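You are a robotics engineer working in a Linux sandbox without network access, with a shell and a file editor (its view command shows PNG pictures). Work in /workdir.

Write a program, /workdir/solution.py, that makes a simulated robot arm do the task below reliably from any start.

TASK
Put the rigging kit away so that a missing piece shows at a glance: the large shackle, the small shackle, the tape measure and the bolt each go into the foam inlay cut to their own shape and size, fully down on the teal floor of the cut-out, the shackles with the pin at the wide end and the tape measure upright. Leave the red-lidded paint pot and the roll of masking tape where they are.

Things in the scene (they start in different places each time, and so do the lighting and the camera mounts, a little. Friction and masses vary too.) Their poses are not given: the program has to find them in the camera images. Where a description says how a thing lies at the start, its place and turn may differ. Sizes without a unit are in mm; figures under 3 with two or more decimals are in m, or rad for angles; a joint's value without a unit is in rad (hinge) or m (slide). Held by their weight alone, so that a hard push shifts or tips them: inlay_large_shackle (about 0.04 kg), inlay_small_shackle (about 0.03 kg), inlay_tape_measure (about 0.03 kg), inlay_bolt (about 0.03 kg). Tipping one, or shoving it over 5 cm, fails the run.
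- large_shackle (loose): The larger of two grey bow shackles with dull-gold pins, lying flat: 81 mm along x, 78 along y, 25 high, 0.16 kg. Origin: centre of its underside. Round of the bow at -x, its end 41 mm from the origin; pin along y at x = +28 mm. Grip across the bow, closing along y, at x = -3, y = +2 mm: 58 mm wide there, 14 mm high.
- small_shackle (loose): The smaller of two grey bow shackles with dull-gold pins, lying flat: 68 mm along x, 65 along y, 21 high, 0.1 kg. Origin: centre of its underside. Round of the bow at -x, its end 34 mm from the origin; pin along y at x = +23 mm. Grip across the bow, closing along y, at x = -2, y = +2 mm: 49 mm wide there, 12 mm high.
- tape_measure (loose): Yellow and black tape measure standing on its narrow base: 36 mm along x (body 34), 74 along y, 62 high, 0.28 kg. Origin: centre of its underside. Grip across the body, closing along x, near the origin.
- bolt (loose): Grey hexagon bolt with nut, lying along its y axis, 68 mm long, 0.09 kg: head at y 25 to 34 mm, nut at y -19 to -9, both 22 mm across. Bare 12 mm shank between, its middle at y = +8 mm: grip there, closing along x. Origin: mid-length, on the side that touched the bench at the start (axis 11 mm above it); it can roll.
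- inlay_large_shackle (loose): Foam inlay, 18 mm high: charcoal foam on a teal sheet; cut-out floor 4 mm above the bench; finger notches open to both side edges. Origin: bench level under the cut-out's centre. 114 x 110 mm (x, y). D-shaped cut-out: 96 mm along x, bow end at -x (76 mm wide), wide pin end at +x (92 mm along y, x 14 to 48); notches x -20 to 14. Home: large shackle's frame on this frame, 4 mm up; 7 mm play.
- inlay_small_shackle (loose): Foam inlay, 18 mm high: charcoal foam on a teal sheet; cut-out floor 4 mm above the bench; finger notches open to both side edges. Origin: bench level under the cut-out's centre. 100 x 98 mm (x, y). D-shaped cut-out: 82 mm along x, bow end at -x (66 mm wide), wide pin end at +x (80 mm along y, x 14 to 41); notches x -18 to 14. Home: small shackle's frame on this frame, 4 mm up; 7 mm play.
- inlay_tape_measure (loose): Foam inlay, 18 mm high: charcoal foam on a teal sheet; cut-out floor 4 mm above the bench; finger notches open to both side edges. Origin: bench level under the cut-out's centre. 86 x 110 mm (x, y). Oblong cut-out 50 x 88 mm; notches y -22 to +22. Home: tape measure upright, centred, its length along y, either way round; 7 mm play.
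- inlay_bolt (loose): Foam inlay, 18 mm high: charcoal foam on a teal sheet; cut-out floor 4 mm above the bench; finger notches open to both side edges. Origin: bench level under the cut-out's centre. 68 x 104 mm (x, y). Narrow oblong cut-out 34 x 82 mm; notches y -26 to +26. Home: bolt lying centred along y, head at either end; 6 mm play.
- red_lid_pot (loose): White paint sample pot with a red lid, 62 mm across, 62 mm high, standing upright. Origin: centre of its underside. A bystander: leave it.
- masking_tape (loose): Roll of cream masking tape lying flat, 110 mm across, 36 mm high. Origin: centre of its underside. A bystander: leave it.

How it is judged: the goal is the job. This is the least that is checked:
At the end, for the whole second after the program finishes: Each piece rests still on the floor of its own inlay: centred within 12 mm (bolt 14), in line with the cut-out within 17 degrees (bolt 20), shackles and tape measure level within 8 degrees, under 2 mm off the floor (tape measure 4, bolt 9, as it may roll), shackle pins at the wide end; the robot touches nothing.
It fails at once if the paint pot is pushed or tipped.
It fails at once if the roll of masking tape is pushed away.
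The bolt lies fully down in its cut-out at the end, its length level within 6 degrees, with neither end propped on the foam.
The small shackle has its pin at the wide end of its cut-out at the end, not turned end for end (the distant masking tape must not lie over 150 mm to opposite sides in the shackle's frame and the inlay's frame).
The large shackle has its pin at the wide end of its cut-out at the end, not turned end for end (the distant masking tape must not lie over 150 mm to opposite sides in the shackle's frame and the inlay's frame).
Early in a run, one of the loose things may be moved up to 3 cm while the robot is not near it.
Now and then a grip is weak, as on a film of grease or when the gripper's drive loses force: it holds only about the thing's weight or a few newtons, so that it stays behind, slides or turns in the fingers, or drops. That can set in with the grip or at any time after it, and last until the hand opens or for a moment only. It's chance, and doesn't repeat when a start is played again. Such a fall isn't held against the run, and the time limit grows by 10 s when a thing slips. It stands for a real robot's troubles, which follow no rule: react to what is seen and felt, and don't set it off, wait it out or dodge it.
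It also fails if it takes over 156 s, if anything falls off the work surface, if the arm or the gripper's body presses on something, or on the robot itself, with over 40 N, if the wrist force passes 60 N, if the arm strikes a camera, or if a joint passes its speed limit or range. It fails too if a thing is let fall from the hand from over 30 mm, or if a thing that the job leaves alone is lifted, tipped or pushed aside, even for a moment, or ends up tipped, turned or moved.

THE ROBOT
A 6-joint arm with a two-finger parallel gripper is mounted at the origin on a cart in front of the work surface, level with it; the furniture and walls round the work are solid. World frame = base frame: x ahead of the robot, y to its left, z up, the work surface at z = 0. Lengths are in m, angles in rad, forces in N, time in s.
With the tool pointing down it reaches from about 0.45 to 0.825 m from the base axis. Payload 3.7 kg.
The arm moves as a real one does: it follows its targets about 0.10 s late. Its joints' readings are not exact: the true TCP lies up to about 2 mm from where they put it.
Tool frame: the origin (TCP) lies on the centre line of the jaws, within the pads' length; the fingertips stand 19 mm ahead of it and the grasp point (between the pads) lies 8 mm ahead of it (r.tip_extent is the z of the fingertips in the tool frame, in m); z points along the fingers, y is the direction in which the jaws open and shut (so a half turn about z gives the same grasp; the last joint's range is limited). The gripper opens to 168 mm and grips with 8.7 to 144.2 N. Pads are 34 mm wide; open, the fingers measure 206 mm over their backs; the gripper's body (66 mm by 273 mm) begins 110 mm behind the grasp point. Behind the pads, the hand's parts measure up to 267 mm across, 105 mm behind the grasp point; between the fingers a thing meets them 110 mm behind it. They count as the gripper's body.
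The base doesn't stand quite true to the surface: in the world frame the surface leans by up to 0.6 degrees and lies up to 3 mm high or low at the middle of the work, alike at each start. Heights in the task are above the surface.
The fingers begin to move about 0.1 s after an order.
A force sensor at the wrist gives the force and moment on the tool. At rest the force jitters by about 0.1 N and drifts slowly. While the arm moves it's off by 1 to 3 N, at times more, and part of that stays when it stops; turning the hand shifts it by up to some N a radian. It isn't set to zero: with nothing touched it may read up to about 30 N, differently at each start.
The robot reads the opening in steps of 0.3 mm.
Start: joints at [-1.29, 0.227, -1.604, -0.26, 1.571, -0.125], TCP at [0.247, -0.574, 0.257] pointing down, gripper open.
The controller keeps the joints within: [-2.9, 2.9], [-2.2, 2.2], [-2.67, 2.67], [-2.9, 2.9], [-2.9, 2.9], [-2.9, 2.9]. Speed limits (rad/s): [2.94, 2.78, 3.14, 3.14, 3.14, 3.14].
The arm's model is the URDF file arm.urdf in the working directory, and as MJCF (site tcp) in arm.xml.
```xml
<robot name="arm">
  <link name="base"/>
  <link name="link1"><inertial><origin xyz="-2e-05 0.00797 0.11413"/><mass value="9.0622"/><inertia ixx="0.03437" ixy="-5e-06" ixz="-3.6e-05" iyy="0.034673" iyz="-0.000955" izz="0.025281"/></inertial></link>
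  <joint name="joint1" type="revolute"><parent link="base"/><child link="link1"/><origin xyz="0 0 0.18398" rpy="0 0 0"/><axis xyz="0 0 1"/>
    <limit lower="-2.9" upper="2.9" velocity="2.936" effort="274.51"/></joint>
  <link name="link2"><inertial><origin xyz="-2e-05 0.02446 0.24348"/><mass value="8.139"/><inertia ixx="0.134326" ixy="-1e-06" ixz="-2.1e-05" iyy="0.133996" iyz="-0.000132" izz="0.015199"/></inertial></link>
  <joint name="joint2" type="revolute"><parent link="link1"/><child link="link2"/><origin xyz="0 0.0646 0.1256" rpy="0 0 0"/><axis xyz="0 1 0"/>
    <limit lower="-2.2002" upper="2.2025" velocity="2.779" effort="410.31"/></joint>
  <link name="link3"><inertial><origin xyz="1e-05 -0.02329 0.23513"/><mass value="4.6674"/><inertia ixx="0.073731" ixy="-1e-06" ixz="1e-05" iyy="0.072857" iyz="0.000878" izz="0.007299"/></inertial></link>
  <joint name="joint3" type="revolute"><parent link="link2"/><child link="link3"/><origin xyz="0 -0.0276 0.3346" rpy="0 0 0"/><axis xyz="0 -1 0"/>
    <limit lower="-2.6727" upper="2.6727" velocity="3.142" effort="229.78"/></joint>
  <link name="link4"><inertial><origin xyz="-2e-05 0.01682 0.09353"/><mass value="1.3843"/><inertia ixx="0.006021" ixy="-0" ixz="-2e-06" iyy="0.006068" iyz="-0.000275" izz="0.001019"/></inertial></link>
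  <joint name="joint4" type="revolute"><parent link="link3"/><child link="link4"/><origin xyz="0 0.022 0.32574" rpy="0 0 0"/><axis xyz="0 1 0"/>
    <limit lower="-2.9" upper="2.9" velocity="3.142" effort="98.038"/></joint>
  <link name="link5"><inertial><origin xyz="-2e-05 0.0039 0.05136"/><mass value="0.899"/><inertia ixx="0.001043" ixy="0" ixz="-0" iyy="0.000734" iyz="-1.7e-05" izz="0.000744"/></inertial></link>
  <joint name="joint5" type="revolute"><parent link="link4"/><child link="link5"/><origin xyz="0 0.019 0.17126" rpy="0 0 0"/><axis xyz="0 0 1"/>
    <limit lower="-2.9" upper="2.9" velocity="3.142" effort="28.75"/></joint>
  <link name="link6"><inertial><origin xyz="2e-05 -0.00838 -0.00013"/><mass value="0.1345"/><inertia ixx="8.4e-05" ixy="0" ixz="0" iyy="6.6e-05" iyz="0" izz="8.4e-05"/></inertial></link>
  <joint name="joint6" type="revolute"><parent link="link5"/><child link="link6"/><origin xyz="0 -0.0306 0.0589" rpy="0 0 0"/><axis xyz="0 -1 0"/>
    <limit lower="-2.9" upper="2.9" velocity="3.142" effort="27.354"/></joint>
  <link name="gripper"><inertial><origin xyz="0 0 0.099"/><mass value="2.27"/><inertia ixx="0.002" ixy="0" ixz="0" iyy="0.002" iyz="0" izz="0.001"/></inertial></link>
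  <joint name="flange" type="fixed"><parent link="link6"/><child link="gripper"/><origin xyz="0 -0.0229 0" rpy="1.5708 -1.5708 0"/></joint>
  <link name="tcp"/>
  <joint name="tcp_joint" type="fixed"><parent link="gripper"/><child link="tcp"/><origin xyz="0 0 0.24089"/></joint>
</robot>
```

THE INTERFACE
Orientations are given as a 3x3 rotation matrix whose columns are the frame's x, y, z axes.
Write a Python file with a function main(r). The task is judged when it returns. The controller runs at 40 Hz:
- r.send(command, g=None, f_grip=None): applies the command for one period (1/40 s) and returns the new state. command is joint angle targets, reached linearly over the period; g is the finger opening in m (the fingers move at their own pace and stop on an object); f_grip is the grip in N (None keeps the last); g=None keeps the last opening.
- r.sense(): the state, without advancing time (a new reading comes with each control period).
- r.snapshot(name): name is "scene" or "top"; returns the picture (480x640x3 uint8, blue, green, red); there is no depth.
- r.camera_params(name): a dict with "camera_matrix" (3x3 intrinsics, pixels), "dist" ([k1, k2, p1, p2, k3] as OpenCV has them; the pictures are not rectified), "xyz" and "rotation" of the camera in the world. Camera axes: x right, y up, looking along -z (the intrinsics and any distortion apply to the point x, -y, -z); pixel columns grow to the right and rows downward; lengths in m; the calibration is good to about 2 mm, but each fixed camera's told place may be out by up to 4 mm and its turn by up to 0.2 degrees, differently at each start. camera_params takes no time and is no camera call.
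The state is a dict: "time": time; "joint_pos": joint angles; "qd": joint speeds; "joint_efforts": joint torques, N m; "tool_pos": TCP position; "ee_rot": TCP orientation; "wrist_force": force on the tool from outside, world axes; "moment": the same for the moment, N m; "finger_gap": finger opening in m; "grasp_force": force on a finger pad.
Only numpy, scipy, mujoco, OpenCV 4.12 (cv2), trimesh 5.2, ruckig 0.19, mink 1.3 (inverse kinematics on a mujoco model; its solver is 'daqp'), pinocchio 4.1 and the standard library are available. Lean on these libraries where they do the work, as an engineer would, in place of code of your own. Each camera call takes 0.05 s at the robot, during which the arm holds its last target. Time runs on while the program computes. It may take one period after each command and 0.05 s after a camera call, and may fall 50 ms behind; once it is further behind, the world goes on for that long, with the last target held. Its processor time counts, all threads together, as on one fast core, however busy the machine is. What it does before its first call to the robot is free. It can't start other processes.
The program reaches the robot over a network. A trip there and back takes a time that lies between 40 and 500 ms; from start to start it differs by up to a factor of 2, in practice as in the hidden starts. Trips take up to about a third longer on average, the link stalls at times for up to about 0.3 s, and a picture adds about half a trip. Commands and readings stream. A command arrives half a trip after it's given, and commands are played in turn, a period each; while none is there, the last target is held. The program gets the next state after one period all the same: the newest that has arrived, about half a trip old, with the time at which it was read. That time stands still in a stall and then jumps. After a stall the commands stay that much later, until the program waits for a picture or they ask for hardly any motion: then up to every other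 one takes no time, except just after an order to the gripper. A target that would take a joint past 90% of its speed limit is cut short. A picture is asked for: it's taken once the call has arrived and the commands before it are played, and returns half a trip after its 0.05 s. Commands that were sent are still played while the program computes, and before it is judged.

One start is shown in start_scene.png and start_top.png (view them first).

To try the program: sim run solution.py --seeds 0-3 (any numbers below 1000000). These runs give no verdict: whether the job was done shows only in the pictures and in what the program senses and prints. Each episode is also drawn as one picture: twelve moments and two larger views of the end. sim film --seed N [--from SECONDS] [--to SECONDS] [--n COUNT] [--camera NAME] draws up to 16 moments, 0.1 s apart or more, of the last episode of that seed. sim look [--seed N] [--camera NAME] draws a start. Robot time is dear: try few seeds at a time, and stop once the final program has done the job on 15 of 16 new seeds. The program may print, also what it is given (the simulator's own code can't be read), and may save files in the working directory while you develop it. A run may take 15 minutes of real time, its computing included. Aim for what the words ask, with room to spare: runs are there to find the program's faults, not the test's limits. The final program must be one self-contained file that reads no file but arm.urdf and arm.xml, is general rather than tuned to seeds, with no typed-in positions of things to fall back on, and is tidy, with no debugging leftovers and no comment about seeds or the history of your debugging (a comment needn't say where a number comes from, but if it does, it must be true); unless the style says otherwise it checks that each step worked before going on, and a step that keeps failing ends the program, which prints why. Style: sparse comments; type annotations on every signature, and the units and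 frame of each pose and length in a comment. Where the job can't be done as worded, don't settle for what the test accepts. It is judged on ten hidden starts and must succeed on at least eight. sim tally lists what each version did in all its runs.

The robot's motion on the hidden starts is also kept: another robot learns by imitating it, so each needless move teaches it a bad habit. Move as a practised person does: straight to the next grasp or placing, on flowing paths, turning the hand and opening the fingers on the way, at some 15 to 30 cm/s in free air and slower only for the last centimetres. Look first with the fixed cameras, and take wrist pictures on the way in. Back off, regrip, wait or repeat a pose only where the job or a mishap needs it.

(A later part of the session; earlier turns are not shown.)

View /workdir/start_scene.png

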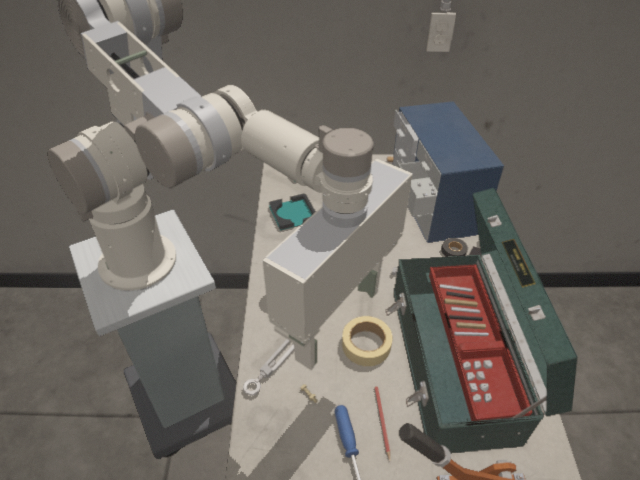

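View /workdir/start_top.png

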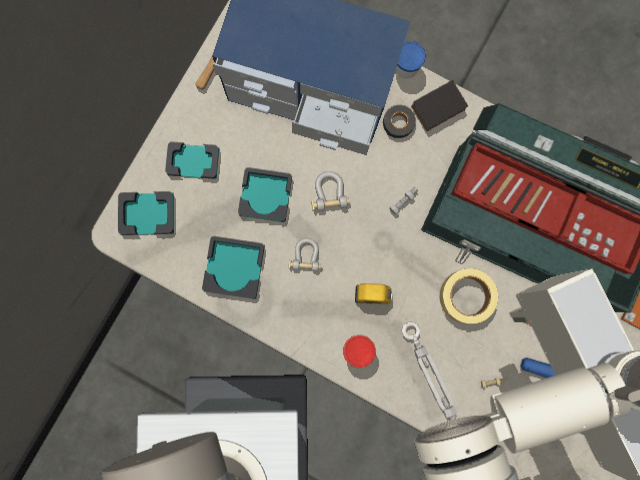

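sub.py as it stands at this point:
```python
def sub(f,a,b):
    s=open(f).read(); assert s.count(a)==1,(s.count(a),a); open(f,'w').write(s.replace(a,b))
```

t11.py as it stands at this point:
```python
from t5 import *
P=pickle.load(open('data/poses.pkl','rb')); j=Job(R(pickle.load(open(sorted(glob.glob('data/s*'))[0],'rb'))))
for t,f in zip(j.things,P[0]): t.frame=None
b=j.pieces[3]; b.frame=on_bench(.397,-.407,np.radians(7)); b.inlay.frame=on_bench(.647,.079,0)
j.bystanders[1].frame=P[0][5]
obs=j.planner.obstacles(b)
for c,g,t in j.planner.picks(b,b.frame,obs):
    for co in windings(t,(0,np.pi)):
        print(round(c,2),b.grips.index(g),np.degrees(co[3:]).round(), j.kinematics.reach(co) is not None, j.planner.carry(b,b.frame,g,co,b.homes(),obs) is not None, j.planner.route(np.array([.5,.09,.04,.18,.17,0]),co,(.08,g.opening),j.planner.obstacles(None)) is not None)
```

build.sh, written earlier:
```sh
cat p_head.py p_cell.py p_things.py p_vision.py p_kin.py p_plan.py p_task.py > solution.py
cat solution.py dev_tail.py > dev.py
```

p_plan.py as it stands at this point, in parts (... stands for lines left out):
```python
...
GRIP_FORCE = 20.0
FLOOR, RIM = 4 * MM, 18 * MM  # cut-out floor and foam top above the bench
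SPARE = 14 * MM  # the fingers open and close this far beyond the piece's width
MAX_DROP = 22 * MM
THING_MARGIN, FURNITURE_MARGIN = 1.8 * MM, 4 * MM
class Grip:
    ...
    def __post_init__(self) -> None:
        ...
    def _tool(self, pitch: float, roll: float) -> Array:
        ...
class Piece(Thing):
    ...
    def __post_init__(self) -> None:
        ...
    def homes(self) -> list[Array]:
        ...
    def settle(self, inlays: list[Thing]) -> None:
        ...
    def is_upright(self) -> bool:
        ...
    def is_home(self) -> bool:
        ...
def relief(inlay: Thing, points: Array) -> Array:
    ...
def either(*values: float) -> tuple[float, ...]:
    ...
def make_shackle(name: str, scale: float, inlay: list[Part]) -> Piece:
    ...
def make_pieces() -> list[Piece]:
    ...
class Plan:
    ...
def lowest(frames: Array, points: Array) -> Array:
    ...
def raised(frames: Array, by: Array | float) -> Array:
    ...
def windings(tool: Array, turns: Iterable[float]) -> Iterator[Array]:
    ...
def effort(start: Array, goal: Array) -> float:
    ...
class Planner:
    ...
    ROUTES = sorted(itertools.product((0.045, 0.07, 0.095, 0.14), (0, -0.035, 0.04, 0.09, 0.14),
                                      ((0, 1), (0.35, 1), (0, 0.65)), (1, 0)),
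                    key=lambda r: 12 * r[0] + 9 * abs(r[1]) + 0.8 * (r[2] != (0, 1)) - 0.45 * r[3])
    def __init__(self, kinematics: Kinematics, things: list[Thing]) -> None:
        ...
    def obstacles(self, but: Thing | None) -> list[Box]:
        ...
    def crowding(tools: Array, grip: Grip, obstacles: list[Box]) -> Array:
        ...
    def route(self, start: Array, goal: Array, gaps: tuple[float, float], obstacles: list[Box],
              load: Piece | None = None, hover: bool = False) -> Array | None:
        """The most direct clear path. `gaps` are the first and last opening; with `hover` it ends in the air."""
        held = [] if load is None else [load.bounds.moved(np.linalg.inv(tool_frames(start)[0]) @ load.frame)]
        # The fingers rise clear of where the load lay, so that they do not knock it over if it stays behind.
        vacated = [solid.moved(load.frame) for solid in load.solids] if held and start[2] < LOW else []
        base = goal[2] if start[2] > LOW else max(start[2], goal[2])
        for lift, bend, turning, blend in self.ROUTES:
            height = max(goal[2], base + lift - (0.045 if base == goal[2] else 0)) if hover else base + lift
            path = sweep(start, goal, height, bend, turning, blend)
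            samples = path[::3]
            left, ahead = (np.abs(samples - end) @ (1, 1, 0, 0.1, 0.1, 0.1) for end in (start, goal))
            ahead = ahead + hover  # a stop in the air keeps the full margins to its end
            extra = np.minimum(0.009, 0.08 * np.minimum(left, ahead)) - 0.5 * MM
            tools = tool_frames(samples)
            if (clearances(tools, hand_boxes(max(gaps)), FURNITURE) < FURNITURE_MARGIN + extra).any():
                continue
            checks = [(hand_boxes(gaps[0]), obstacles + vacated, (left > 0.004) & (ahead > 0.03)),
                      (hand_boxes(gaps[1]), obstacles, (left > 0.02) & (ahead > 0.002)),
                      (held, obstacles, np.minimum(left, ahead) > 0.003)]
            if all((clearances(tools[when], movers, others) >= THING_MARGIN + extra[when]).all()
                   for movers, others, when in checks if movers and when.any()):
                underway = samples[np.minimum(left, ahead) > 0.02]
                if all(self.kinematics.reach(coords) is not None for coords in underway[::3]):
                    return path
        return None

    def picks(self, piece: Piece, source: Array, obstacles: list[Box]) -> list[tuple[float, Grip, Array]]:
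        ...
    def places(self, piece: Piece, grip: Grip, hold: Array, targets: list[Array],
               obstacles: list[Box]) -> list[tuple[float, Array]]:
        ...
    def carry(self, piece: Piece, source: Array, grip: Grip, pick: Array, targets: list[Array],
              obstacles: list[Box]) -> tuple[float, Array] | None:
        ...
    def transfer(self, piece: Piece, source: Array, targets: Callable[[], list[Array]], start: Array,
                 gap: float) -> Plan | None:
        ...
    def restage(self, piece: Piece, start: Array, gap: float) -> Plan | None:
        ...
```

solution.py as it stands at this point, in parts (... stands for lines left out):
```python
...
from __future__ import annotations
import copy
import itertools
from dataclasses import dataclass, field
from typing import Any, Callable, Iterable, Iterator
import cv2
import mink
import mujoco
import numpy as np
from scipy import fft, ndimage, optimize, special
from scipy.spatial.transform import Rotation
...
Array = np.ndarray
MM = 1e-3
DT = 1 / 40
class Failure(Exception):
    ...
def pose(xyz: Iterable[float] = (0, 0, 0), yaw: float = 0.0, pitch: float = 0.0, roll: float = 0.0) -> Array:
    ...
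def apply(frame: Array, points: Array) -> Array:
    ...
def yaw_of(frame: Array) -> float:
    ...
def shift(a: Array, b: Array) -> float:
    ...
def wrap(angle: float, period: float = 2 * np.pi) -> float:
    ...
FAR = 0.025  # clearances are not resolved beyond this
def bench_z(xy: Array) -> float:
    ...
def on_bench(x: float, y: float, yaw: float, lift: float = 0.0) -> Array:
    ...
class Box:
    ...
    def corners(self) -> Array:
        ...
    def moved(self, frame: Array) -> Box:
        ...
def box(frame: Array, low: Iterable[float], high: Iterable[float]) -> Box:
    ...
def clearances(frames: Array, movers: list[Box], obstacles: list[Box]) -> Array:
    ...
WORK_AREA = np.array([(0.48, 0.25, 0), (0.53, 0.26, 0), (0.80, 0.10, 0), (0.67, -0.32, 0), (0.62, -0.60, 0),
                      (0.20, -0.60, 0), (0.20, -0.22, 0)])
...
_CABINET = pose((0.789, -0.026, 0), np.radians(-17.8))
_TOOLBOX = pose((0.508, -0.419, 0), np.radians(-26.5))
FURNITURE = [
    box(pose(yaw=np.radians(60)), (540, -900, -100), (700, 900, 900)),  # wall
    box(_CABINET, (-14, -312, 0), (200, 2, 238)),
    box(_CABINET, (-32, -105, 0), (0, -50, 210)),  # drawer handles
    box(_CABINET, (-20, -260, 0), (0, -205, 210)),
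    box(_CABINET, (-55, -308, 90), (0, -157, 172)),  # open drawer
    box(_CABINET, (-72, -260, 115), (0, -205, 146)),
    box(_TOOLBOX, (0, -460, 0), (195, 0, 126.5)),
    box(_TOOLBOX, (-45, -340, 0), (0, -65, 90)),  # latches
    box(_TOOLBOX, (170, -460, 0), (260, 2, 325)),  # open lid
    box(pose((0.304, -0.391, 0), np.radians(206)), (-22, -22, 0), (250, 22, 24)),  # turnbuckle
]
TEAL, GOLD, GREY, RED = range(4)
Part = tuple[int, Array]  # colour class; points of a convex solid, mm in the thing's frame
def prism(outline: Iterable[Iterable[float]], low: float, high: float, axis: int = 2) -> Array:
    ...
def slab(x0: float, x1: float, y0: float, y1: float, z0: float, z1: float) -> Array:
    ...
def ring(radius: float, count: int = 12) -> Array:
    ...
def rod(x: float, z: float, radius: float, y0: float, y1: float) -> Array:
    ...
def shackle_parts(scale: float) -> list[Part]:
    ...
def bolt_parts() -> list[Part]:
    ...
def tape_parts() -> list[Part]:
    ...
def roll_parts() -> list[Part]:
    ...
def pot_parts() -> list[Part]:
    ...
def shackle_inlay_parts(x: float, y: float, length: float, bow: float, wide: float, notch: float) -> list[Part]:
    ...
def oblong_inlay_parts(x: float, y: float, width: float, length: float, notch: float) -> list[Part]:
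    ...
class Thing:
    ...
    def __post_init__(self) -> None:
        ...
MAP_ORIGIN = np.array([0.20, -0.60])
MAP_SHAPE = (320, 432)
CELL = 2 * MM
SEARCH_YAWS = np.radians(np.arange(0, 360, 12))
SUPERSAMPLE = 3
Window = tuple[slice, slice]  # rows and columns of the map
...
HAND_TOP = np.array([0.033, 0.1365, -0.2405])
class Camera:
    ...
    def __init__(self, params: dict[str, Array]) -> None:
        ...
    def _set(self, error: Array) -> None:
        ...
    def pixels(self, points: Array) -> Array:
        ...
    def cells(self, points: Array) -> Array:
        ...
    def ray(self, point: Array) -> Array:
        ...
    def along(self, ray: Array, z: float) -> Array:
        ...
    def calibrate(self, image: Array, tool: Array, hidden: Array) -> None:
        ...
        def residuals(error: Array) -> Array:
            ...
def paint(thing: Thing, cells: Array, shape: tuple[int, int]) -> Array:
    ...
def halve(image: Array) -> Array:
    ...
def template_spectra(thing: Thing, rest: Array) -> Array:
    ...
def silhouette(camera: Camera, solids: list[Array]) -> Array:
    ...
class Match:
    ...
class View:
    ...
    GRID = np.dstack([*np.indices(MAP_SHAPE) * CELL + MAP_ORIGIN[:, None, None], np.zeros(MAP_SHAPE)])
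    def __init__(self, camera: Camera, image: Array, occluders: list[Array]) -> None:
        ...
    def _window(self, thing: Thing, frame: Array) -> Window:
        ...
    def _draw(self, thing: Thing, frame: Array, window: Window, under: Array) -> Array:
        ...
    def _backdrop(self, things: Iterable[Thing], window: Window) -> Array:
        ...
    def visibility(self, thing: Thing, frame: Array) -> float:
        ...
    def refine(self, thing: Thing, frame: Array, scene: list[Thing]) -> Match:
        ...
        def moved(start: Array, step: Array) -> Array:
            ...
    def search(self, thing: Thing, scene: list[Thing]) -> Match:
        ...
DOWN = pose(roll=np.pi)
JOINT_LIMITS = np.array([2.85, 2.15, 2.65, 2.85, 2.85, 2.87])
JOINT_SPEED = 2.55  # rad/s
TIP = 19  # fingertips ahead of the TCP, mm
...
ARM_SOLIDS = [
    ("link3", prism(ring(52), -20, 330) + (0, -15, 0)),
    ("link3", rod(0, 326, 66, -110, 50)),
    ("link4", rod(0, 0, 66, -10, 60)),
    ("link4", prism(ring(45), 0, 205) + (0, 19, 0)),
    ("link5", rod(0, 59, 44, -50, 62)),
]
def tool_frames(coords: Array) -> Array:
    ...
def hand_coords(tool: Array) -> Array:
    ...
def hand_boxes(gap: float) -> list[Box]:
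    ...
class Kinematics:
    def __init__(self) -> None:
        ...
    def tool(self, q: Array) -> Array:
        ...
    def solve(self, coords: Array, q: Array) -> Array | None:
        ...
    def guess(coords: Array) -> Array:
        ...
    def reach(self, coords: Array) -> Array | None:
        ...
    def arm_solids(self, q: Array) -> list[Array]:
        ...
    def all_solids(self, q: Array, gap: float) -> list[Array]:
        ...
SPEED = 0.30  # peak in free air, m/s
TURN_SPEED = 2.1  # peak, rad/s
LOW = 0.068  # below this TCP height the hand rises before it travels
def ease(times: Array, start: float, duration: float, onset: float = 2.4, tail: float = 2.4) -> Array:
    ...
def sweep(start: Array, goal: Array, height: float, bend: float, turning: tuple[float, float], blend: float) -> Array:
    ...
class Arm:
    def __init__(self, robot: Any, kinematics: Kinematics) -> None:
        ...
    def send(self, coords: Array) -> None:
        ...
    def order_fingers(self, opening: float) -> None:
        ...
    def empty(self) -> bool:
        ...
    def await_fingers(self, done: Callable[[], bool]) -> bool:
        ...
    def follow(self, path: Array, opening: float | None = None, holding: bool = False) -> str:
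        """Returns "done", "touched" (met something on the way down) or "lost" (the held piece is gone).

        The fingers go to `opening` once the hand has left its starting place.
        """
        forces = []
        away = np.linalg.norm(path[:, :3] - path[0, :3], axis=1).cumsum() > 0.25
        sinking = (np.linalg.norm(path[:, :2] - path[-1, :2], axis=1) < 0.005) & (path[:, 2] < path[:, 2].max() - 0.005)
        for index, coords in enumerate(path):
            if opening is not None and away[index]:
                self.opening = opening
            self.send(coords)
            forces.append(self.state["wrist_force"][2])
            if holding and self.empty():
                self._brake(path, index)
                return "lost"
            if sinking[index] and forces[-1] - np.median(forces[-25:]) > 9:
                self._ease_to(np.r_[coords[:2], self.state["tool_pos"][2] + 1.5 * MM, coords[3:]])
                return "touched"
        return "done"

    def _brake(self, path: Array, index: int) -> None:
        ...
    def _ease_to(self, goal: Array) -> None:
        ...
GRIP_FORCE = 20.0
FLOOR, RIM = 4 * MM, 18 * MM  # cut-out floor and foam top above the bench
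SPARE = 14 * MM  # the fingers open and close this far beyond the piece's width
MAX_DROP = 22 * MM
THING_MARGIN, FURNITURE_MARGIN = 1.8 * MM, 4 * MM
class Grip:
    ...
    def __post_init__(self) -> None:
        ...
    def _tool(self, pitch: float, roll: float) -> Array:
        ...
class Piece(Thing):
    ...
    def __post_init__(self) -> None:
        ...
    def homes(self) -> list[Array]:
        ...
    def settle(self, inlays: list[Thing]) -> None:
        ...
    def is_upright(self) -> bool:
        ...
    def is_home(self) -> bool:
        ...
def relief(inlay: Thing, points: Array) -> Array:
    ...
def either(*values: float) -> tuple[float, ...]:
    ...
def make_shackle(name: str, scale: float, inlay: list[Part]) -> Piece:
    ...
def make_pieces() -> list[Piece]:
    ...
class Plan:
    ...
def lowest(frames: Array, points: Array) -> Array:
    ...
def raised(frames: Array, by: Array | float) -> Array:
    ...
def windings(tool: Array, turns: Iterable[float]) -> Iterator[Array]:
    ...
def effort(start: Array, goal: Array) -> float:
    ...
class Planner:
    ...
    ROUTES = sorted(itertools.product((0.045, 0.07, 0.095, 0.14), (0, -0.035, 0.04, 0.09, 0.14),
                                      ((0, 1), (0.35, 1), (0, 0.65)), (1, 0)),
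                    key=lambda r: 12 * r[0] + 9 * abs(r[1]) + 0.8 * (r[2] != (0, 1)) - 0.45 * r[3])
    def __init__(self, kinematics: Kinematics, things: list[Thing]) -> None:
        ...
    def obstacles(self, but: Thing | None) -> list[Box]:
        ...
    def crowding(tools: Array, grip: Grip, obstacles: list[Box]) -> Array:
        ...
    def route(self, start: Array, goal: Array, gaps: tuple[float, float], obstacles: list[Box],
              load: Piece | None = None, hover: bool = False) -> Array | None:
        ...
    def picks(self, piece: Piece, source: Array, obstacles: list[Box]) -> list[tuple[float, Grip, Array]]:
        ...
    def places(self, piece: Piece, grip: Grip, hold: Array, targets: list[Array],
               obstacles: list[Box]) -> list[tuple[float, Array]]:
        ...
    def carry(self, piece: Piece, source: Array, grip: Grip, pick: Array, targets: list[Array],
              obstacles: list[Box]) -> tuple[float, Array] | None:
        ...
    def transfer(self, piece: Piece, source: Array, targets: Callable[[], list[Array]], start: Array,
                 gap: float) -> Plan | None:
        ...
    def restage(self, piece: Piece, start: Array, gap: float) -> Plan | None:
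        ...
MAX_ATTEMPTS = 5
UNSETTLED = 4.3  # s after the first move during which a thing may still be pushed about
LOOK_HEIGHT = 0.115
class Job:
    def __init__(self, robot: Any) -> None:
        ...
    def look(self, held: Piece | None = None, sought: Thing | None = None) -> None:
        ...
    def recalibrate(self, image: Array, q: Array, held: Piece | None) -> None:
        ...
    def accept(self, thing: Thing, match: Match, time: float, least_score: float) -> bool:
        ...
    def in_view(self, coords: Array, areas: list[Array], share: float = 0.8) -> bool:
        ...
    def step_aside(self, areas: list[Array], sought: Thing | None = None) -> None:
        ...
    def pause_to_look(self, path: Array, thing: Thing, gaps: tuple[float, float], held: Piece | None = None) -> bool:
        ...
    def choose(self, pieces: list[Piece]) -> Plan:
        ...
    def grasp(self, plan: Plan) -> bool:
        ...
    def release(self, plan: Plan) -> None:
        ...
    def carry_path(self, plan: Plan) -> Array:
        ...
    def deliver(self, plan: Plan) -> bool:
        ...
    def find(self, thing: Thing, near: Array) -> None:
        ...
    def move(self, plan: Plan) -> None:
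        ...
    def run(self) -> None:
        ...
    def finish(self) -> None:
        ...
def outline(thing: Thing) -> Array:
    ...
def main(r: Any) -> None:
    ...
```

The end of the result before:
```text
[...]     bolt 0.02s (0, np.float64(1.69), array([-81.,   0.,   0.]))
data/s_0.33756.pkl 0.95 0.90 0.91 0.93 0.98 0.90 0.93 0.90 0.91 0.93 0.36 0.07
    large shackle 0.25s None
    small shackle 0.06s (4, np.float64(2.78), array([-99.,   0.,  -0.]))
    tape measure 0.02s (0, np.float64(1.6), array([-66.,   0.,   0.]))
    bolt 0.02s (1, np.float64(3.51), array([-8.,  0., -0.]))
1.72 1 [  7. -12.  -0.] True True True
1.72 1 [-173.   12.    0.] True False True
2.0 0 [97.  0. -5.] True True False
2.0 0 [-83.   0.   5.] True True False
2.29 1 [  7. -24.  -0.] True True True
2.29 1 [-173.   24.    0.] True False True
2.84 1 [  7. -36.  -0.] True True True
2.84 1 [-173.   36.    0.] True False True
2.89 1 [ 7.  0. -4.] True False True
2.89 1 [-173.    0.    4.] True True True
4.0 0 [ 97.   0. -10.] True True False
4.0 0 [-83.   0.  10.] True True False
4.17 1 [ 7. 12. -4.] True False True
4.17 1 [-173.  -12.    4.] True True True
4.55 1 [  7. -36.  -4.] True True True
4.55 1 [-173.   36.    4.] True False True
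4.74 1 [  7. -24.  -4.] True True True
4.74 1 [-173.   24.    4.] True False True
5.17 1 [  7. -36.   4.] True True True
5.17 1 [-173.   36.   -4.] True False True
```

```bash
cd /workdir && export OMP_NUM_THREADS=1; python - <<'E'
from sub import sub
sub('p_plan.py',"""            if (clearances(tools, hand_boxes(max(gaps)), FURNITURE) < FURNITURE_MARGIN + extra).any():
                continue
            checks = [(hand_boxes(gaps[0]), obstacles + vacated, (left > 0.004) & (ahead > 0.03)),
                      (hand_boxes(gaps[1]), obstacles, (left > 0.02) & (ahead > 0.002)),
                      (held, obstacles, np.minimum(left, ahead) > 0.003)]
            if all((clearances(tools[when], movers, others) >= THING_MARGIN + extra[when]).all()
                   for movers, others, when in checks if movers and when.any()):
""","""            checks = [(late, FURNITURE, FURNITURE_MARGIN, (left > 0.02) | (ahead <= 0.03)),
                      (early, FURNITURE, FURNITURE_MARGIN, ahead > 0.03),
                      (early, obstacles + vacated, THING_MARGIN, (left > 0.004) & (ahead > 0.03)),
                      (late, obstacles, THING_MARGIN, (left > 0.02) & (ahead > 0.002)),
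                      (held, obstacles, THING_MARGIN, np.minimum(left, ahead) > 0.003)]
            if all((clearances(tools[when], movers, others) >= margin + extra[when]).all()
                   for movers, others, margin, when in checks if movers and when.any()):
""")
sub('p_plan.py',"""        base = goal[2] if start""","""        early, late = map(hand_boxes, gaps)
        base = goal[2] if start""")
E
sh build.sh; python t11.py; for i in 1 2 3; do python t6.py $i 100 > data/o$i.txt & done; wait; cat data/o?.txt | cut -c1-700
```

```text
1.72 1 [  7. -12.  -0.] True True True
1.72 1 [-173.   12.    0.] True False True
2.0 0 [97.  0. -5.] True True True
2.0 0 [-83.   0.   5.] True True True
2.29 1 [  7. -24.  -0.] True True True
2.29 1 [-173.   24.    0.] True False True
2.84 1 [  7. -36.  -0.] True True True
2.84 1 [-173.   36.    0.] True False True
2.89 1 [ 7.  0. -4.] True False True
2.89 1 [-173.    0.    4.] True True True
4.0 0 [ 97.   0. -10.] True True True
4.0 0 [-83.   0.  10.] True True True
4.17 1 [ 7. 12. -4.] True False True
4.17 1 [-173.  -12.    4.] True True True
4.55 1 [  7. -36.  -4.] True True True
4.55 1 [-173.   36.    4.] True False True
4.74 1 [  7. -24.  -4.] True True True
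4.74 1 [-173.   24.    4.] True False True
5.17 1 [  7. -36.   4.] True True True
5.17 1 [-173.   36.   -4.] True False True
restage large shackle [ 0.612 -0.247] 151 [0.703 0.064] -11 0.84
the hand has no room to move the tape measure [(array([ 0.612, -0.247]), 24, array([ 0.623, -0.06 ]), -1)] [ 0.65  0.08  0.04  0.02  0.   -0.  ]
the hand has no room to move the large shackle [(array([ 0.419, -0.428]), 152, array([0.562, 0.145]), -9)] [ 0.43 -0.04  0.04 -1.7  -0.09  0.  ]
the hand has no room to move the large shackle [(array([ 0.419, -0.428]), 152, array([0.499, 0.099]), -10)] [ 0.44 -0.07  0.04  1.44  0.09 -0.  ]
restage tape measure [ 0.419 -0.428] -3 [ 0.659 -0.113] 7 0.14
the hand has no room to move the large shackle [(array([ 0.419, -0.428]), 152, array([ 0.437, -0.069]), -7)] [ 0.64  0.1   0.04 -0.06 -0.24 -0.  ]
restage tape measure [ 0.556 -0.301] 19 [0.562 0.149] 174 0.08
restage large shackle [ 0.612 -0.247] 151 [0.499 0.099] -10 0.67
restage large shackle [ 0.629 -0.36 ] -174 [0.682 0.04 ] 2 0.31
[('fail', 4), ('n', 82), ('restage', 5), (('bolt', 0), 53), (('bolt', 1), 29), (('measure', 0), 53), (('measure', 1), 30), (('shackle', 0), 11), (('shackle', 1), 2), (('shackle', 10), 1), (('shackle', 2), 12), (('shackle', 3), 9), (('shackle', 4), 53), (('shackle', 5), 21), (('shackle', 6), 11), (('shackle', 7), 8), (('shackle', 8), 27), (('shackle', 9), 9)] [0.03 0.18 0.49]
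restage large shackle [ 0.612 -0.247] 151 [0.654 0.071] -3 0.45
the hand has no room to move the tape measure [(array([ 0.612, -0.247]), 24, array([ 0.659, -0.113]), 7)] [ 0.63  0.05  0.04  0.    0.   -0.  ]
the hand has no room to move the large shackle [(array([ 0.419, -0.428]), 152, array([ 0.459, -0.087]), -2)] [ 0.64 -0.05  0.04 -0.02  0.   -0.  ]
the hand has no room to move the tape measure [(array([ 0.612, -0.247]), 24, array([0.562, 0.149]), 174)] [ 0.69  0.07  0.04 -1.75  0.    0.  ]
restage large shackle [ 0.627 -0.28 ] -152 [ 0.639 -0.077] -5 0.18
restage small shackle [ 0.626 -0.22 ] -157 [0.639 0.091] -8 0.63
restage large shackle [ 0.627 -0.237] 151 [0.703 0.064] -11 0.57
restage large shackle [ 0.612 -0.247] 151 [ 0.469 -0.041] -10 0.27
[('fail', 3), ('n', 81), ('restage', 5), (('bolt', 0), 58), (('bolt', 1), 23), (('measure', 0), 44), (('measure', 1), 35), (('shackle', 0), 18), (('shackle', 1), 2), (('shackle', 10), 1), (('shackle', 2), 7), (('shackle', 3), 16), (('shackle', 4), 47), (('shackle', 5), 22), (('shackle', 6), 6), (('shackle', 7), 6), (('shackle', 8), 29), (('shackle', 9), 12)] [0.03 0.14 0.55]
restage large shackle [ 0.568 -0.286] 151 [0.703 0.064] -11 0.47
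the hand has no room to move the large shackle [(array([ 0.419, -0.428]), 152, array([ 0.547, -0.055]), 1)] [ 0.68 -0.02  0.04 -0.1  -0.24 -0.  ]
restage small shackle [ 0.612 -0.247] 151 [ 0.484 -0.021] -11 0.27
restage small shackle [ 0.568 -0.286] 151 [0.682 0.04 ] 2 0.26
the hand has no room to move the tape measure [(array([ 0.612, -0.247]), 24, array([0.642, 0.098]), -3)] [ 0.62 -0.06  0.04 -0.01 -0.12 -0.  ]
the hand has no room to move the large shackle [(array([ 0.419, -0.428]), 152, array([0.703, 0.064]), -11)] [ 0.54  0.13  0.04  1.66  0.09 -0.  ]
the hand has no room to move the large shackle [(array([ 0.419, -0.428]), 152, array([0.494, 0.081]), 11)] [ 0.62 -0.06  0.04 -0.02  0.   -0.  ]
[('fail', 4), ('n', 85), ('restage', 3), (('bolt', 0), 65), (('bolt', 1), 20), (('measure', 0), 63), (('measure', 1), 21), (('shackle', 0), 18), (('shackle', 1), 4), (('shackle', 10), 2), (('shackle', 2), 16), (('shackle', 3), 7), (('shackle', 4), 49), (('shackle', 5), 19), (('shackle', 6), 10), (('shackle', 7), 2), (('shackle', 8), 27), (('shackle', 9), 16)] [0.03 0.14 0.44]
```

```bash
cd /workdir && export OMP_NUM_THREADS=1; python - <<'E'
from sub import sub
sub('p_kin.py',"""        away = np.linalg.norm(path[:, :3] - path[0, :3], axis=1).cumsum() > 0.25
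        sinking = (np.linalg.norm(path[:, :2] - path[-1, :2], axis=1) < 0.005) & (path[:, 2] < path[:, 2].max() - 0.005)
""","""        left, ahead = (np.linalg.norm(path[:, :2] - end[:2], axis=1) for end in path[[0, -1]])
        below_top = path[:, 2].max() - path[:, 2]
        away, sinking = (left > 0.015) | (below_top < 0.002), (ahead < 0.005) & (below_top > 0.005)
""")
import pickle,glob,os,numpy as np
f=max(glob.glob('data/run_*.pkl'),key=os.path.getmtime)
L=pickle.load(open(f,'rb'))[0]
print([ (round(s['time'],2),round(s['finger_gap']*1e3)) for c,s in L[:90:4]])
E
sh build.sh; awk 'length>120{print FILENAME": "FNR": "length}' p_*.py; python -m pyflakes solution.py 2>&1 | head; sim run dev.py --seeds 13,17,18,19 | grep -v drawn | cut -c1-200
```

```text
[(1.25, 168), (1.35, 168), (1.45, 168), (1.55, 168), (1.64, 168), (1.75, 168), (1.85, 168), (1.95, 156), (2.05, 141), (2.14, 127), (2.25, 110), (2.35, 94), (2.83, 70), (2.93, 70), (3.03, 70), (3.13, 70), (3.23, 70), (3.44, 70), (3.56, 70), (3.65, 70), (3.76, 70), (3.86, 70), (3.96, 70)]
p_plan.py: 288: 121
p_vision.py: 211: 126
seed 13: ran (32.92 s, 2.17 s of it while the program computed)
  peaks (forces smoothed over 0.04 s; joint_speed as a share of its limit): {'wrist_N': 9.35, 'joint_speed': 0.72}
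  printed:
    3.3 small shackle grip 4 at [ 0.318 -0.292] [-67.   0.  -0.]  gyaw 90
      look 4.8  [bolt inlay moved [ 14.  -20.5]]
          gap [66. 66.]/66.8 mintip 3.4 endtip 21.2 F 7 lean [ 0. -0.]
    9.9 bolt grip 1 at [ 0.552 -0.285] [ 4. 12. -0.]  gyaw 0
      look 13.3  [small shackle moved [ 0.4 -5.6]]
          gap [68.2 67.9]/68.0 mintip 4.3 endtip 21.3 F 6 lean [26. -0.]
    17.9 tape measure grip 0 at [ 0.403 -0.19 ] [-94.   0.   0.]  gyaw 90
      look 20.5  [bolt moved [-1.8  5.4]]
          gap [34.8 34.8]/34.5 mintip 20.8 endtip 27.6 F 9 lean [ 0. -0.]
    23.7 large shackle grip 8 at [ 0.436 -0.309] [-113.   -0.   -0.]  gyaw 51
      look 26.0  [tape measure moved [ 1.1 -0.2]]
          gap [91.9 91.9]/93.6 mintip 3.5 endtip 21.2 F 7 lean [ 0. -0.]
      look 31.2  [large shackle moved [-0.2  0.5]]
    DONE 31.6
       large [0.  0.5] -2.3   small [ 2.1 -5.1] 4.7   tape  [ 1.2 -0.4] 0.0   bolt [0.5 5.2] 7.7  id 0.33506
seed 17: ran (40.96 s, 1.96 s of it while the program computed)
  peaks (forces smoothed over 0.04 s; joint_speed as a share of its limit): {'wrist_N': 6.33, 'joint_speed': 0.61}
  printed:
    2.5 small shackle grip 6 at [ 0.435 -0.382] [-61.   0.  -0.]  gyaw 122
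      look 6.4  [tape measure moved [14.6 15.7]]
          gap [71.8 71.8]/74.7 mintip 3.3 endtip 21.1 F 5 lean [ 0. -0.]
    9.2 bolt grip 0 at [ 0.378 -0.203] [79.  0. -0.]  gyaw 90
      look 11.3  [small shackle moved [2.5 0.1]]
          gap [18.5 18.5]/20.0 mintip 5.3 endtip 9.8 F 5 lean [ 0. -0.]
    16.1 large shackle grip 2 at [ 0.544 -0.194] [-8. 20.  0.]  gyaw 8
      look 19.9  [bolt moved [ 5.9 -0.5]]
      follow lost 21.3417 [ 0.533 -0.178  0.093 -0.406  0.362  0.002]
    the large shackle slipped out of the fingers
      look 22.1  [large shackle moved [-8.6 10.1]]
          gap [56.  55.8]/57.0 mintip 3.2 endtip 66.5 F 6 lean [0. 0.]
    23.0 large shackle grip 6 at [ 0.535 -0.184] [-60.   6.  -0.]  gyaw 134
          gap [85.6 85.6]/88.0 mintip 3.3 endtip 21.0 F 5 lean [12. -0.]
    30.4 tape measure grip 1 at [ 0.528 -0.295] [47.  0. -0.]  gyaw 0
      look 33.2  [large shackle moved [1.1 5.6]]
          gap [66.2 66.2]/66.0 mintip 18.4 endtip 23.7 F 6 lean [ 0. -0.]
      look 39.1  [tape measure moved [-0.2  1.9]]
    DONE 39.5
       large [1.3 5.1] 0.7   small [2.7 0.4] -0.6   tape  [-0.1  2.1] -0.3   bolt [-5.8 -1. ] -0.9  id 0.33313
seed 18: ran (35.76 s, 2.06 s of it while the program computed)
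  peaks (forces smoothed over 0.04 s; joint_speed as a share of its limit): {'wrist_N': 6.38, 'joint_speed': 0.61}
  printed:
      look 3.4  [bolt inlay moved [16.8 -0.7]]
    4.1 bolt grip 0 at [ 0.379 -0.224] [-77.   0.   0.]  gyaw 90
          gap [18.5 18.5]/20.0 mintip 5.3 endtip 10.5 F 4 lean [ 0. -0.]
    8.9 tape measure grip 0 at [ 0.533 -0.203] [-56.   0.   0.]  gyaw 90
      look 11.2  [bolt moved [6.  0.8]]
          gap [34.8 34.5]/34.5 mintip 10.1 endtip 27.8 F 7 lean [ 0. -0.]
    15.0 large shackle grip 5 at [ 0.515 -0.307] [-41.   0.  -0.]  gyaw 122
      look 18.7  [tape measure moved [0.2 1.4]]
          gap [86.9 86.9]/89.5 mintip 3.4 endtip 21.1 F 5 lean [ 0. -0.]
    23.3 small shackle grip 4 at [ 0.591 -0.386] [54.  5.  0.]  gyaw 90
      look 26.8  [large shackle moved [0.6 1. ]]
          gap [65.4 65.4]/66.8 mintip 3.4 endtip 21.0 F 5 lean [ 5. -0.]
      look 34.0  [small shackle moved [-1.1 -0.2]]
    DONE 34.4
       large [0.7 0.9] 0.6   small [-1.1 -0.3] 1.1   tape  [0.5 1.7] -0.1   bolt [5.5 0.2] -0.5  id 0.30515
seed 19: ran (31.33 s, 1.53 s of it while the program computed)
  peaks (forces smoothed over 0.04 s; joint_speed as a share of its limit): {'wrist_N': 6.3, 'joint_speed': 0.79}
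  printed:
      look 2.2  [tape measure moved [-28.2   1. ]]
    2.4 bolt grip 0 at [ 0.411 -0.42 ] [-61.   0.   0.]  gyaw 90
          gap [18.5 18.5]/20.0 mintip 5.3 endtip 6.9 F 5 lean [-0. 28.]
    8.7 large shackle grip 8 at [ 0.525 -0.202] [7. 0. 0.]  gyaw 51
      look 11.2  [bolt moved [3.8 0.2]]
          gap [91.9 91.9]/93.6 mintip -10.6 endtip 20.9 F 5 lean [ 0. -0.]
    15.2 tape measure grip 1 at [ 0.37 -0.18] [-147.  -20.   -0.]  gyaw 0
      look 18.2  [large shackle moved [0.4 1.4]]
          gap [66. 66.]/66.0 mintip 18.3 endtip 23.9 F 6 lean [-20.  -0.]
    22.0 small shackle grip 4 at [ 0.479 -0.287] [80.  0.  0.]  gyaw 90
      look 24.4  [tape measure moved [3.1 0.4]]
          gap [66. 66.]/66.8 mintip 3.4 endtip 21.1 F 5 lean [ 0. -0.]
      look 29.6  [small shackle moved [0.  3.4]]
    DONE 30.0
       large [0.  1.5] -0.8   small [0.1 3.2] 0.1   tape  [3.2 0.5] -2.3   bolt [8.5 0.4] 5.1  id 0.31521
4 run
```

```bash
cd /workdir && ls -t pics | head -5; cat > t12.py <<'E'
import pickle,sys,cv2,numpy as np
ims=[]
for i in sys.argv[1:]:
    L,S,P=pickle.load(open(f'data/run_{i}.pkl','rb')); ims.append(S[-1][0])
cv2.imwrite('pics/last.png',cv2.resize(np.hstack(ims),None,fx=2/len(ims)*1.3,fy=2/len(ims)*1.3,interpolation=cv2.INTER_CUBIC))
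E
python t12.py 0.31521
```

View /workdir/pics/last.png

```text
film_61_19.png
film_61_18.png
film_61_17.png
film_61_13.png
a.png
```

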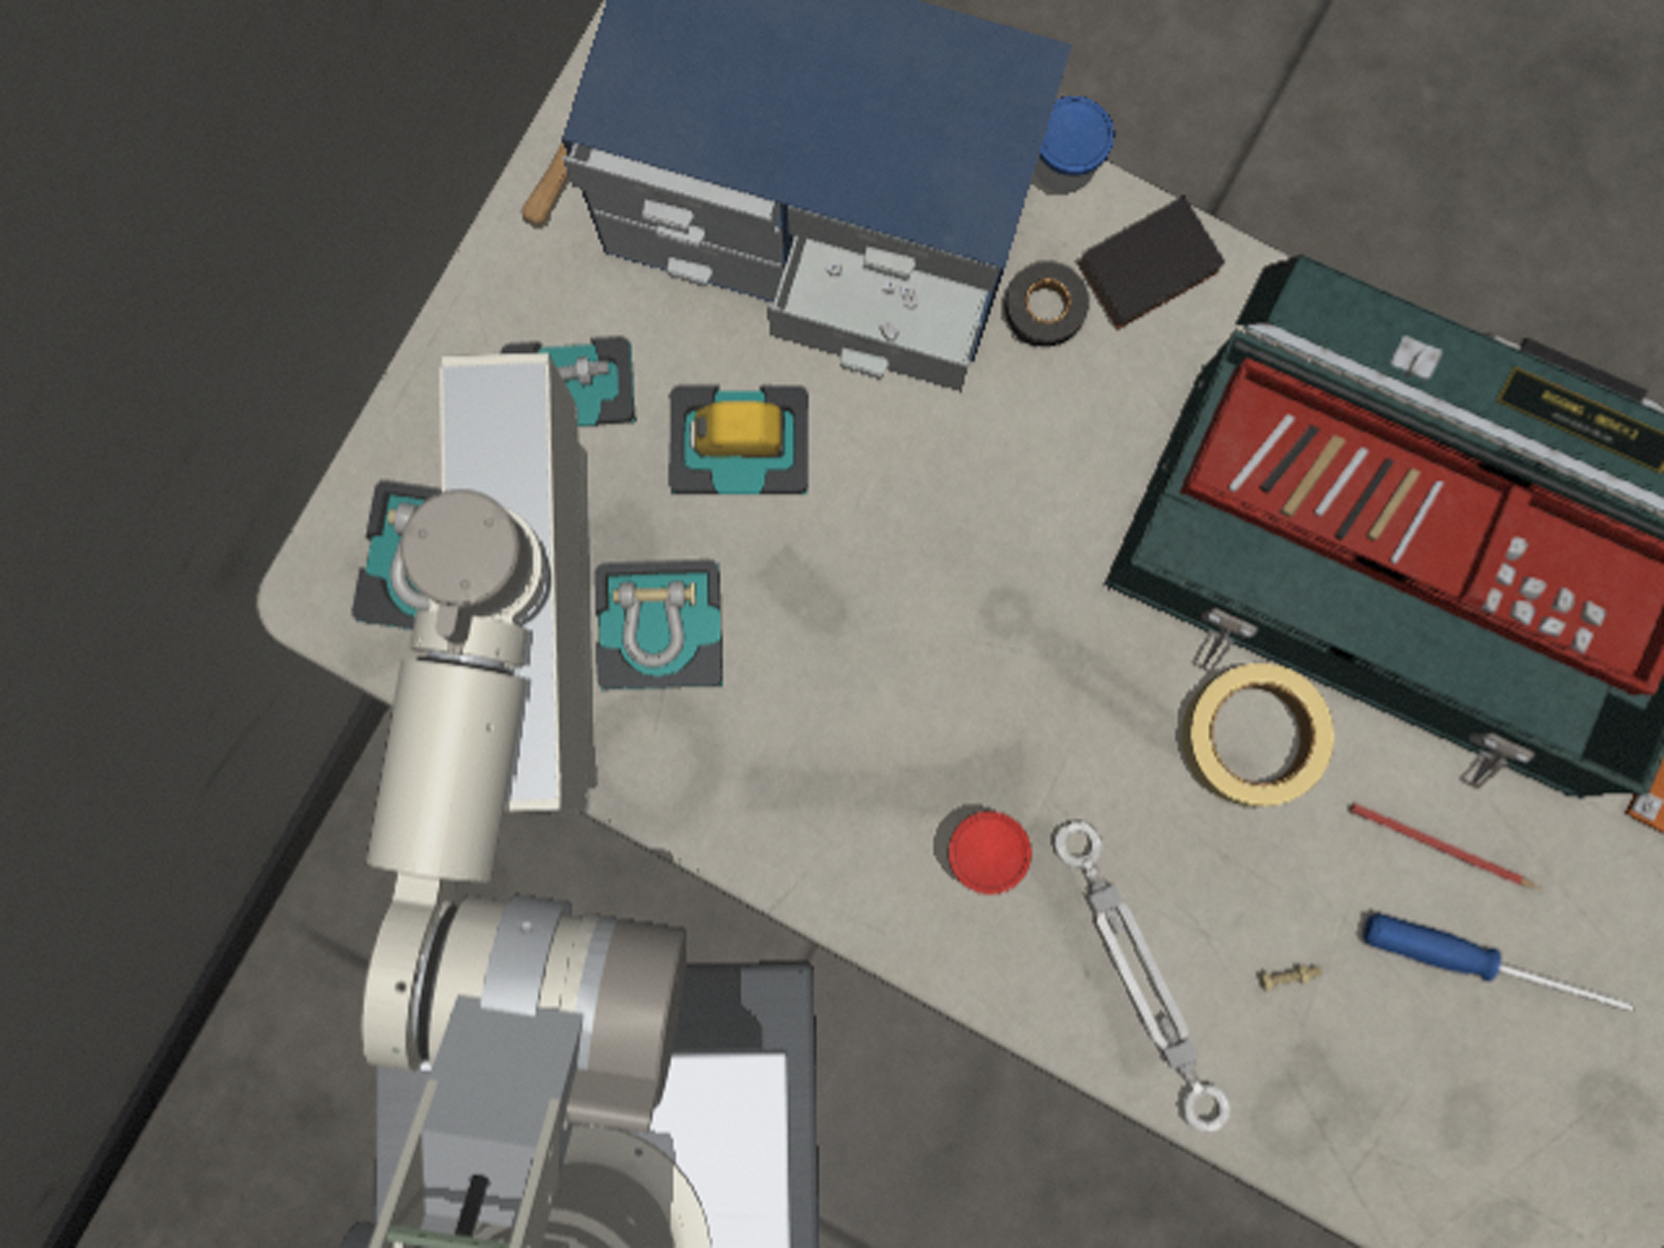

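```bash
cd /workdir && python - <<'E'
import pickle,cv2,numpy as np
L,S,P=pickle.load(open('data/run_0.31521.pkl','rb'))
print([round(s['time'],1) for i,s in S])
ims=[cv2.resize(S[k][0][115:180,175:260],None,fx=6,fy=6,interpolation=cv2.INTER_CUBIC) for k in (0,5,7)]
cv2.imwrite('pics/a.png',np.hstack(ims))
E
```

View /workdir/pics/a.png

View /workdir/pics/film_61_19.png

```text
[0.2, 2.4, 4.4, 8.6, 11.4, 15.1, 18.4, 21.9, 24.7, 28.5, 29.9]
```

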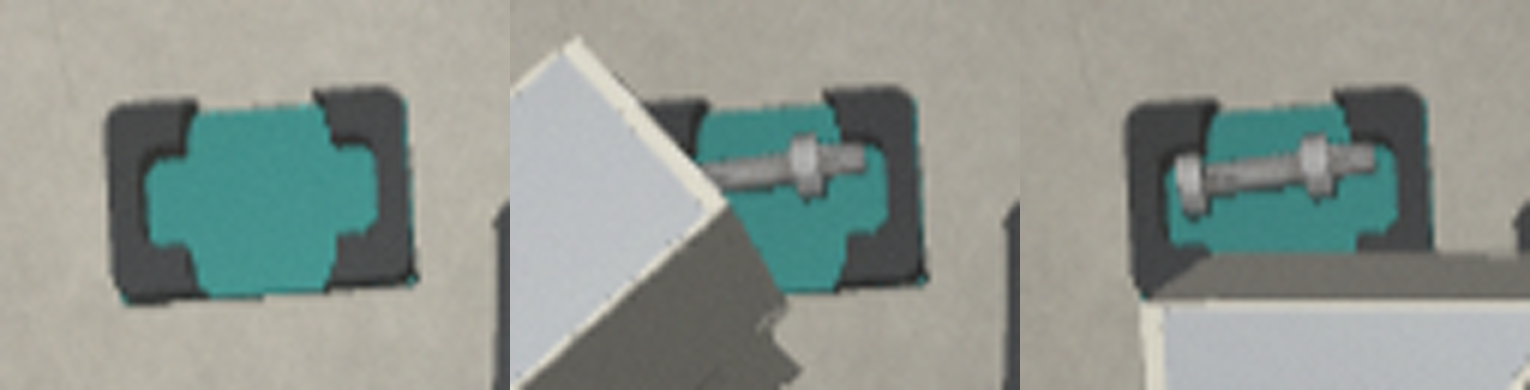

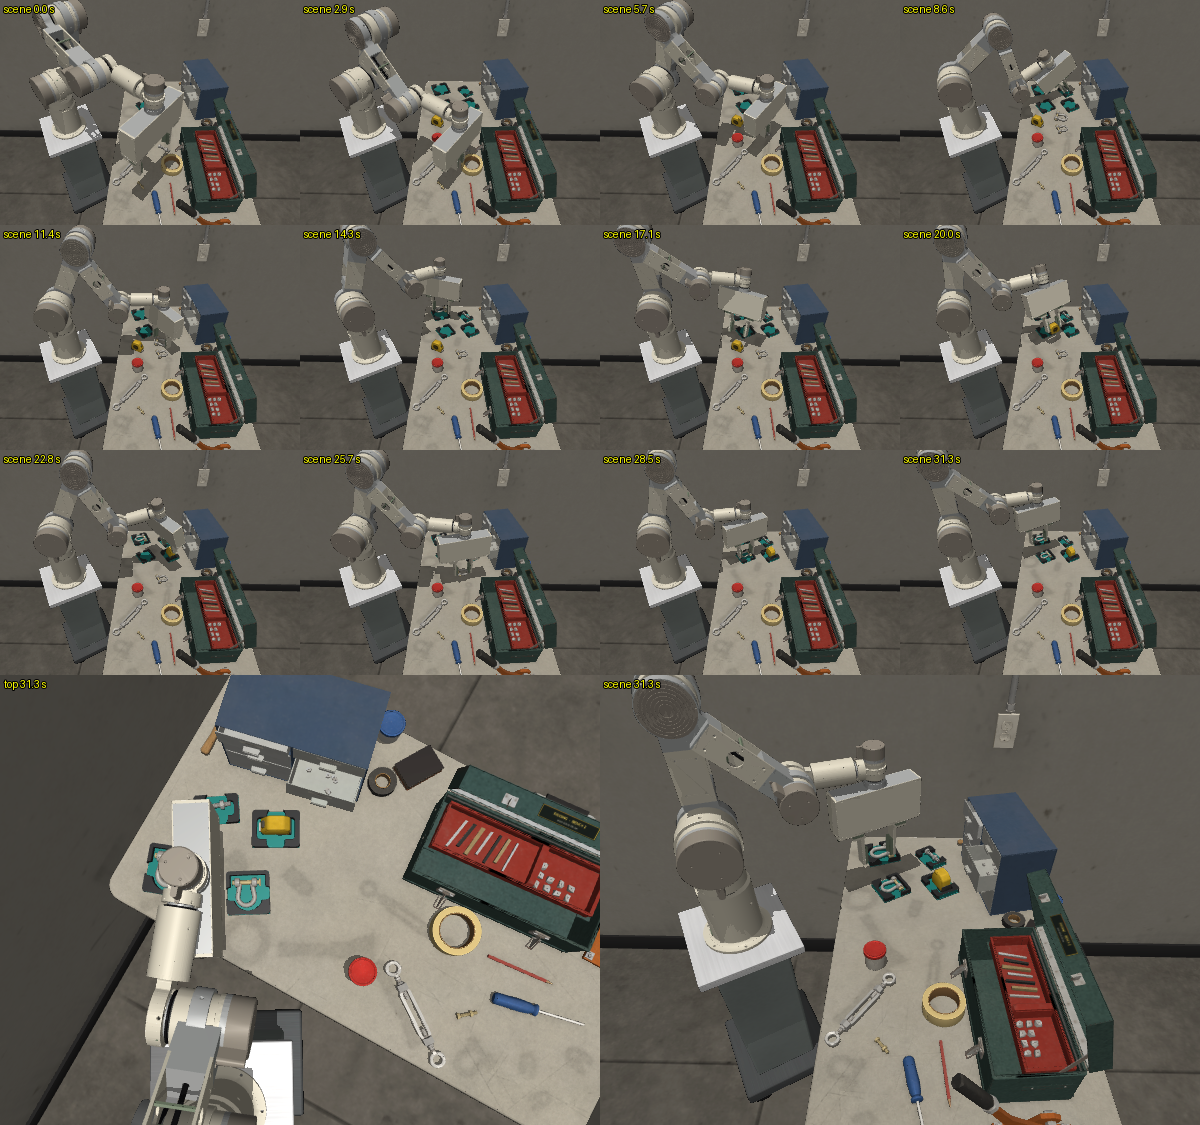

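```bash
cd /workdir && cat t7.py; python t7.py 0.33313 19.8 21.6 2
```

```bash
cd /workdir && sim film --seed 17 --from 20.2 --to 21.7 --n 16 --camera scene
```

```text
import pickle,sys
from solution import *
L,S,c=pickle.load(open(f'data/run_{sys.argv[1]}.pkl','rb')); a,b=map(float,sys.argv[2:4])
for x,s in L[::int(sys.argv[4])]:
    if a<s['time']<b: print('%.2f'%s['time'],(x[:3]*1e3).round(),(s['tool_pos']*1e3).round(1),'%.1f %.1f'%(s['finger_gap']*1e3,s['grasp_force']),(s['wrist_force']-L[0][1]['wrist_force']).round(1),(s['ee_rot'].T@(s['moment']-L[0][1]['moment'])).round(2))
19.86 [ 553. -198.   28.] [ 553.1 -197.5   30.8] 70.9 0.0 [-0.4 -0.5 -0.6] [-0.11  0.66 -0.8 ]
19.92 [ 553. -198.   28.] [ 553.3 -197.6   29.8] 70.9 0.0 [-0.4 -0.5 -0.2] [-0.11  0.65 -0.81]
20.40 [ 553. -198.   28.] [ 553.3 -198.1   28.6] 56.0 20.0 [-0.5  0.2  2.6] [ 0.    0.41 -0.79]
20.44 [ 553. -198.   29.] [ 553.3 -198.2   28.6] 56.0 20.0 [-0.7  0.3  3. ] [ 0.04  0.32 -0.78]
20.49 [ 553. -198.   30.] [ 553.3 -198.2   28.6] 56.0 20.0 [-0.7  0.2  3.1] [ 0.04  0.32 -0.78]
20.54 [ 553. -198.   33.] [ 553.3 -198.2   28.6] 56.0 20.0 [-0.8  0.3  3.4] [ 0.05  0.29 -0.79]
20.60 [ 553. -198.   37.] [ 553.3 -198.2   28.5] 56.0 20.1 [-0.4  0.1  2.8] [ 0.04  0.47 -0.83]
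20.65 [ 553. -198.   43.] [ 553.3 -198.2   28.5] 56.0 20.1 [-0.2  0.1  3.5] [ 0.05  0.41 -0.81]
20.69 [ 553. -198.   49.] [ 553.3 -198.2   28.5] 56.0 20.1 [-0.2  0.2  3.7] [ 0.07  0.41 -0.81]
20.73 [ 553. -198.   55.] [ 553.3 -198.2   28.5] 56.0 20.1 [ 0.9 -0.5  3.1] [-0.03  0.69 -0.81]
20.79 [ 552. -197.   62.] [ 552.4 -197.8   28.7] 56.0 20.0 [-0.1 -0.7  0.5] [-0.11  0.79 -0.81]
20.85 [ 551. -196.   69.] [ 551.1 -197.2   30.6] 55.8 19.9 [-1.2 -0.6 -1.3] [-0.15  0.66 -0.82]
20.90 [ 550. -195.   76.] [ 551.1 -197.2   34.5] 52.4 20.5 [ 1.6 -3.3  5.9] [-0.32  0.78 -0.87]
20.95 [ 547. -193.   81.] [ 551.6 -197.5   40.3] 46.4 0.0 [-0.3 -0.6 -0.3] [-0.15  0.69 -0.79]
20.99 [ 545. -190.   86.] [ 551.9 -197.6   45.9] 44.4 0.0 [-0.5 -1.5  0.1] [-0.12  0.69 -0.8 ]
21.04 [ 542. -188.   90.] [ 552.2 -197.7   53.2] 43.6 0.0 [ 1.2 -0.9  0.5] [-0.13  0.68 -0.81]
21.10 [ 539. -185.   92.] [ 552.1 -197.2   61.8] 43.1 0.0 [ 0.5 -1.1  0.1] [-0.11  0.7  -0.82]
21.12 [ 537. -182.   93.] [ 551.8 -196.7   65.4] 43.1 0.0 [ 0.9 -2.5  0.5] [-0.14  0.7  -0.8 ]
21.20 [ 535. -181.   93.] [ 550.  -194.7   75.6] 43.1 0.0 [-0.3 -0.9  0.7] [-0.12  0.68 -0.79]
21.23 [ 534. -179.   93.] [ 548.8 -193.4   79.7] 43.1 0.0 [-0.4 -0.1  0.8] [-0.12  0.67 -0.81]
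21.27 [ 533. -178.   93.] [ 547.3 -191.7   84.5] 43.1 0.0 [-0.4  0.2  1.7] [-0.12  0.65 -0.79]
21.34 [ 533. -178.   93.] [ 544.7 -188.7   90.8] 43.1 0.0 [-0.1 -0.3  2.4] [-0.13  0.65 -0.77]
21.40 [ 532. -178.   93.] [ 541.8 -186.    94.1] 43.1 0.0 [-0.9 -0.4  2.1] [-0.13  0.59 -0.75]
21.44 [ 530. -175.   94.] [ 539.7 -184.2   95.4] 43.1 0.0 [-0.8  0.6  1.6] [-0.15  0.58 -0.73]
21.49 [ 526. -171.   95.] [ 537.5 -182.4   96. ] 43.1 0.0 [-0.9  0.   0.5] [-0.15  0.61 -0.73]
21.54 [ 521. -164.   97.] [ 535.8 -181.    96.1] 43.1 0.0 [-0.8 -0.   0.8] [-0.16  0.6  -0.71]
21.59 [ 514. -156.   99.] [ 534.6 -180.1   95.8] 43.1 0.0 [-0.9 -0.4  0.4] [-0.19  0.61 -0.71]
```

```text
picture: /workdir/pics/part_3_17.png
```

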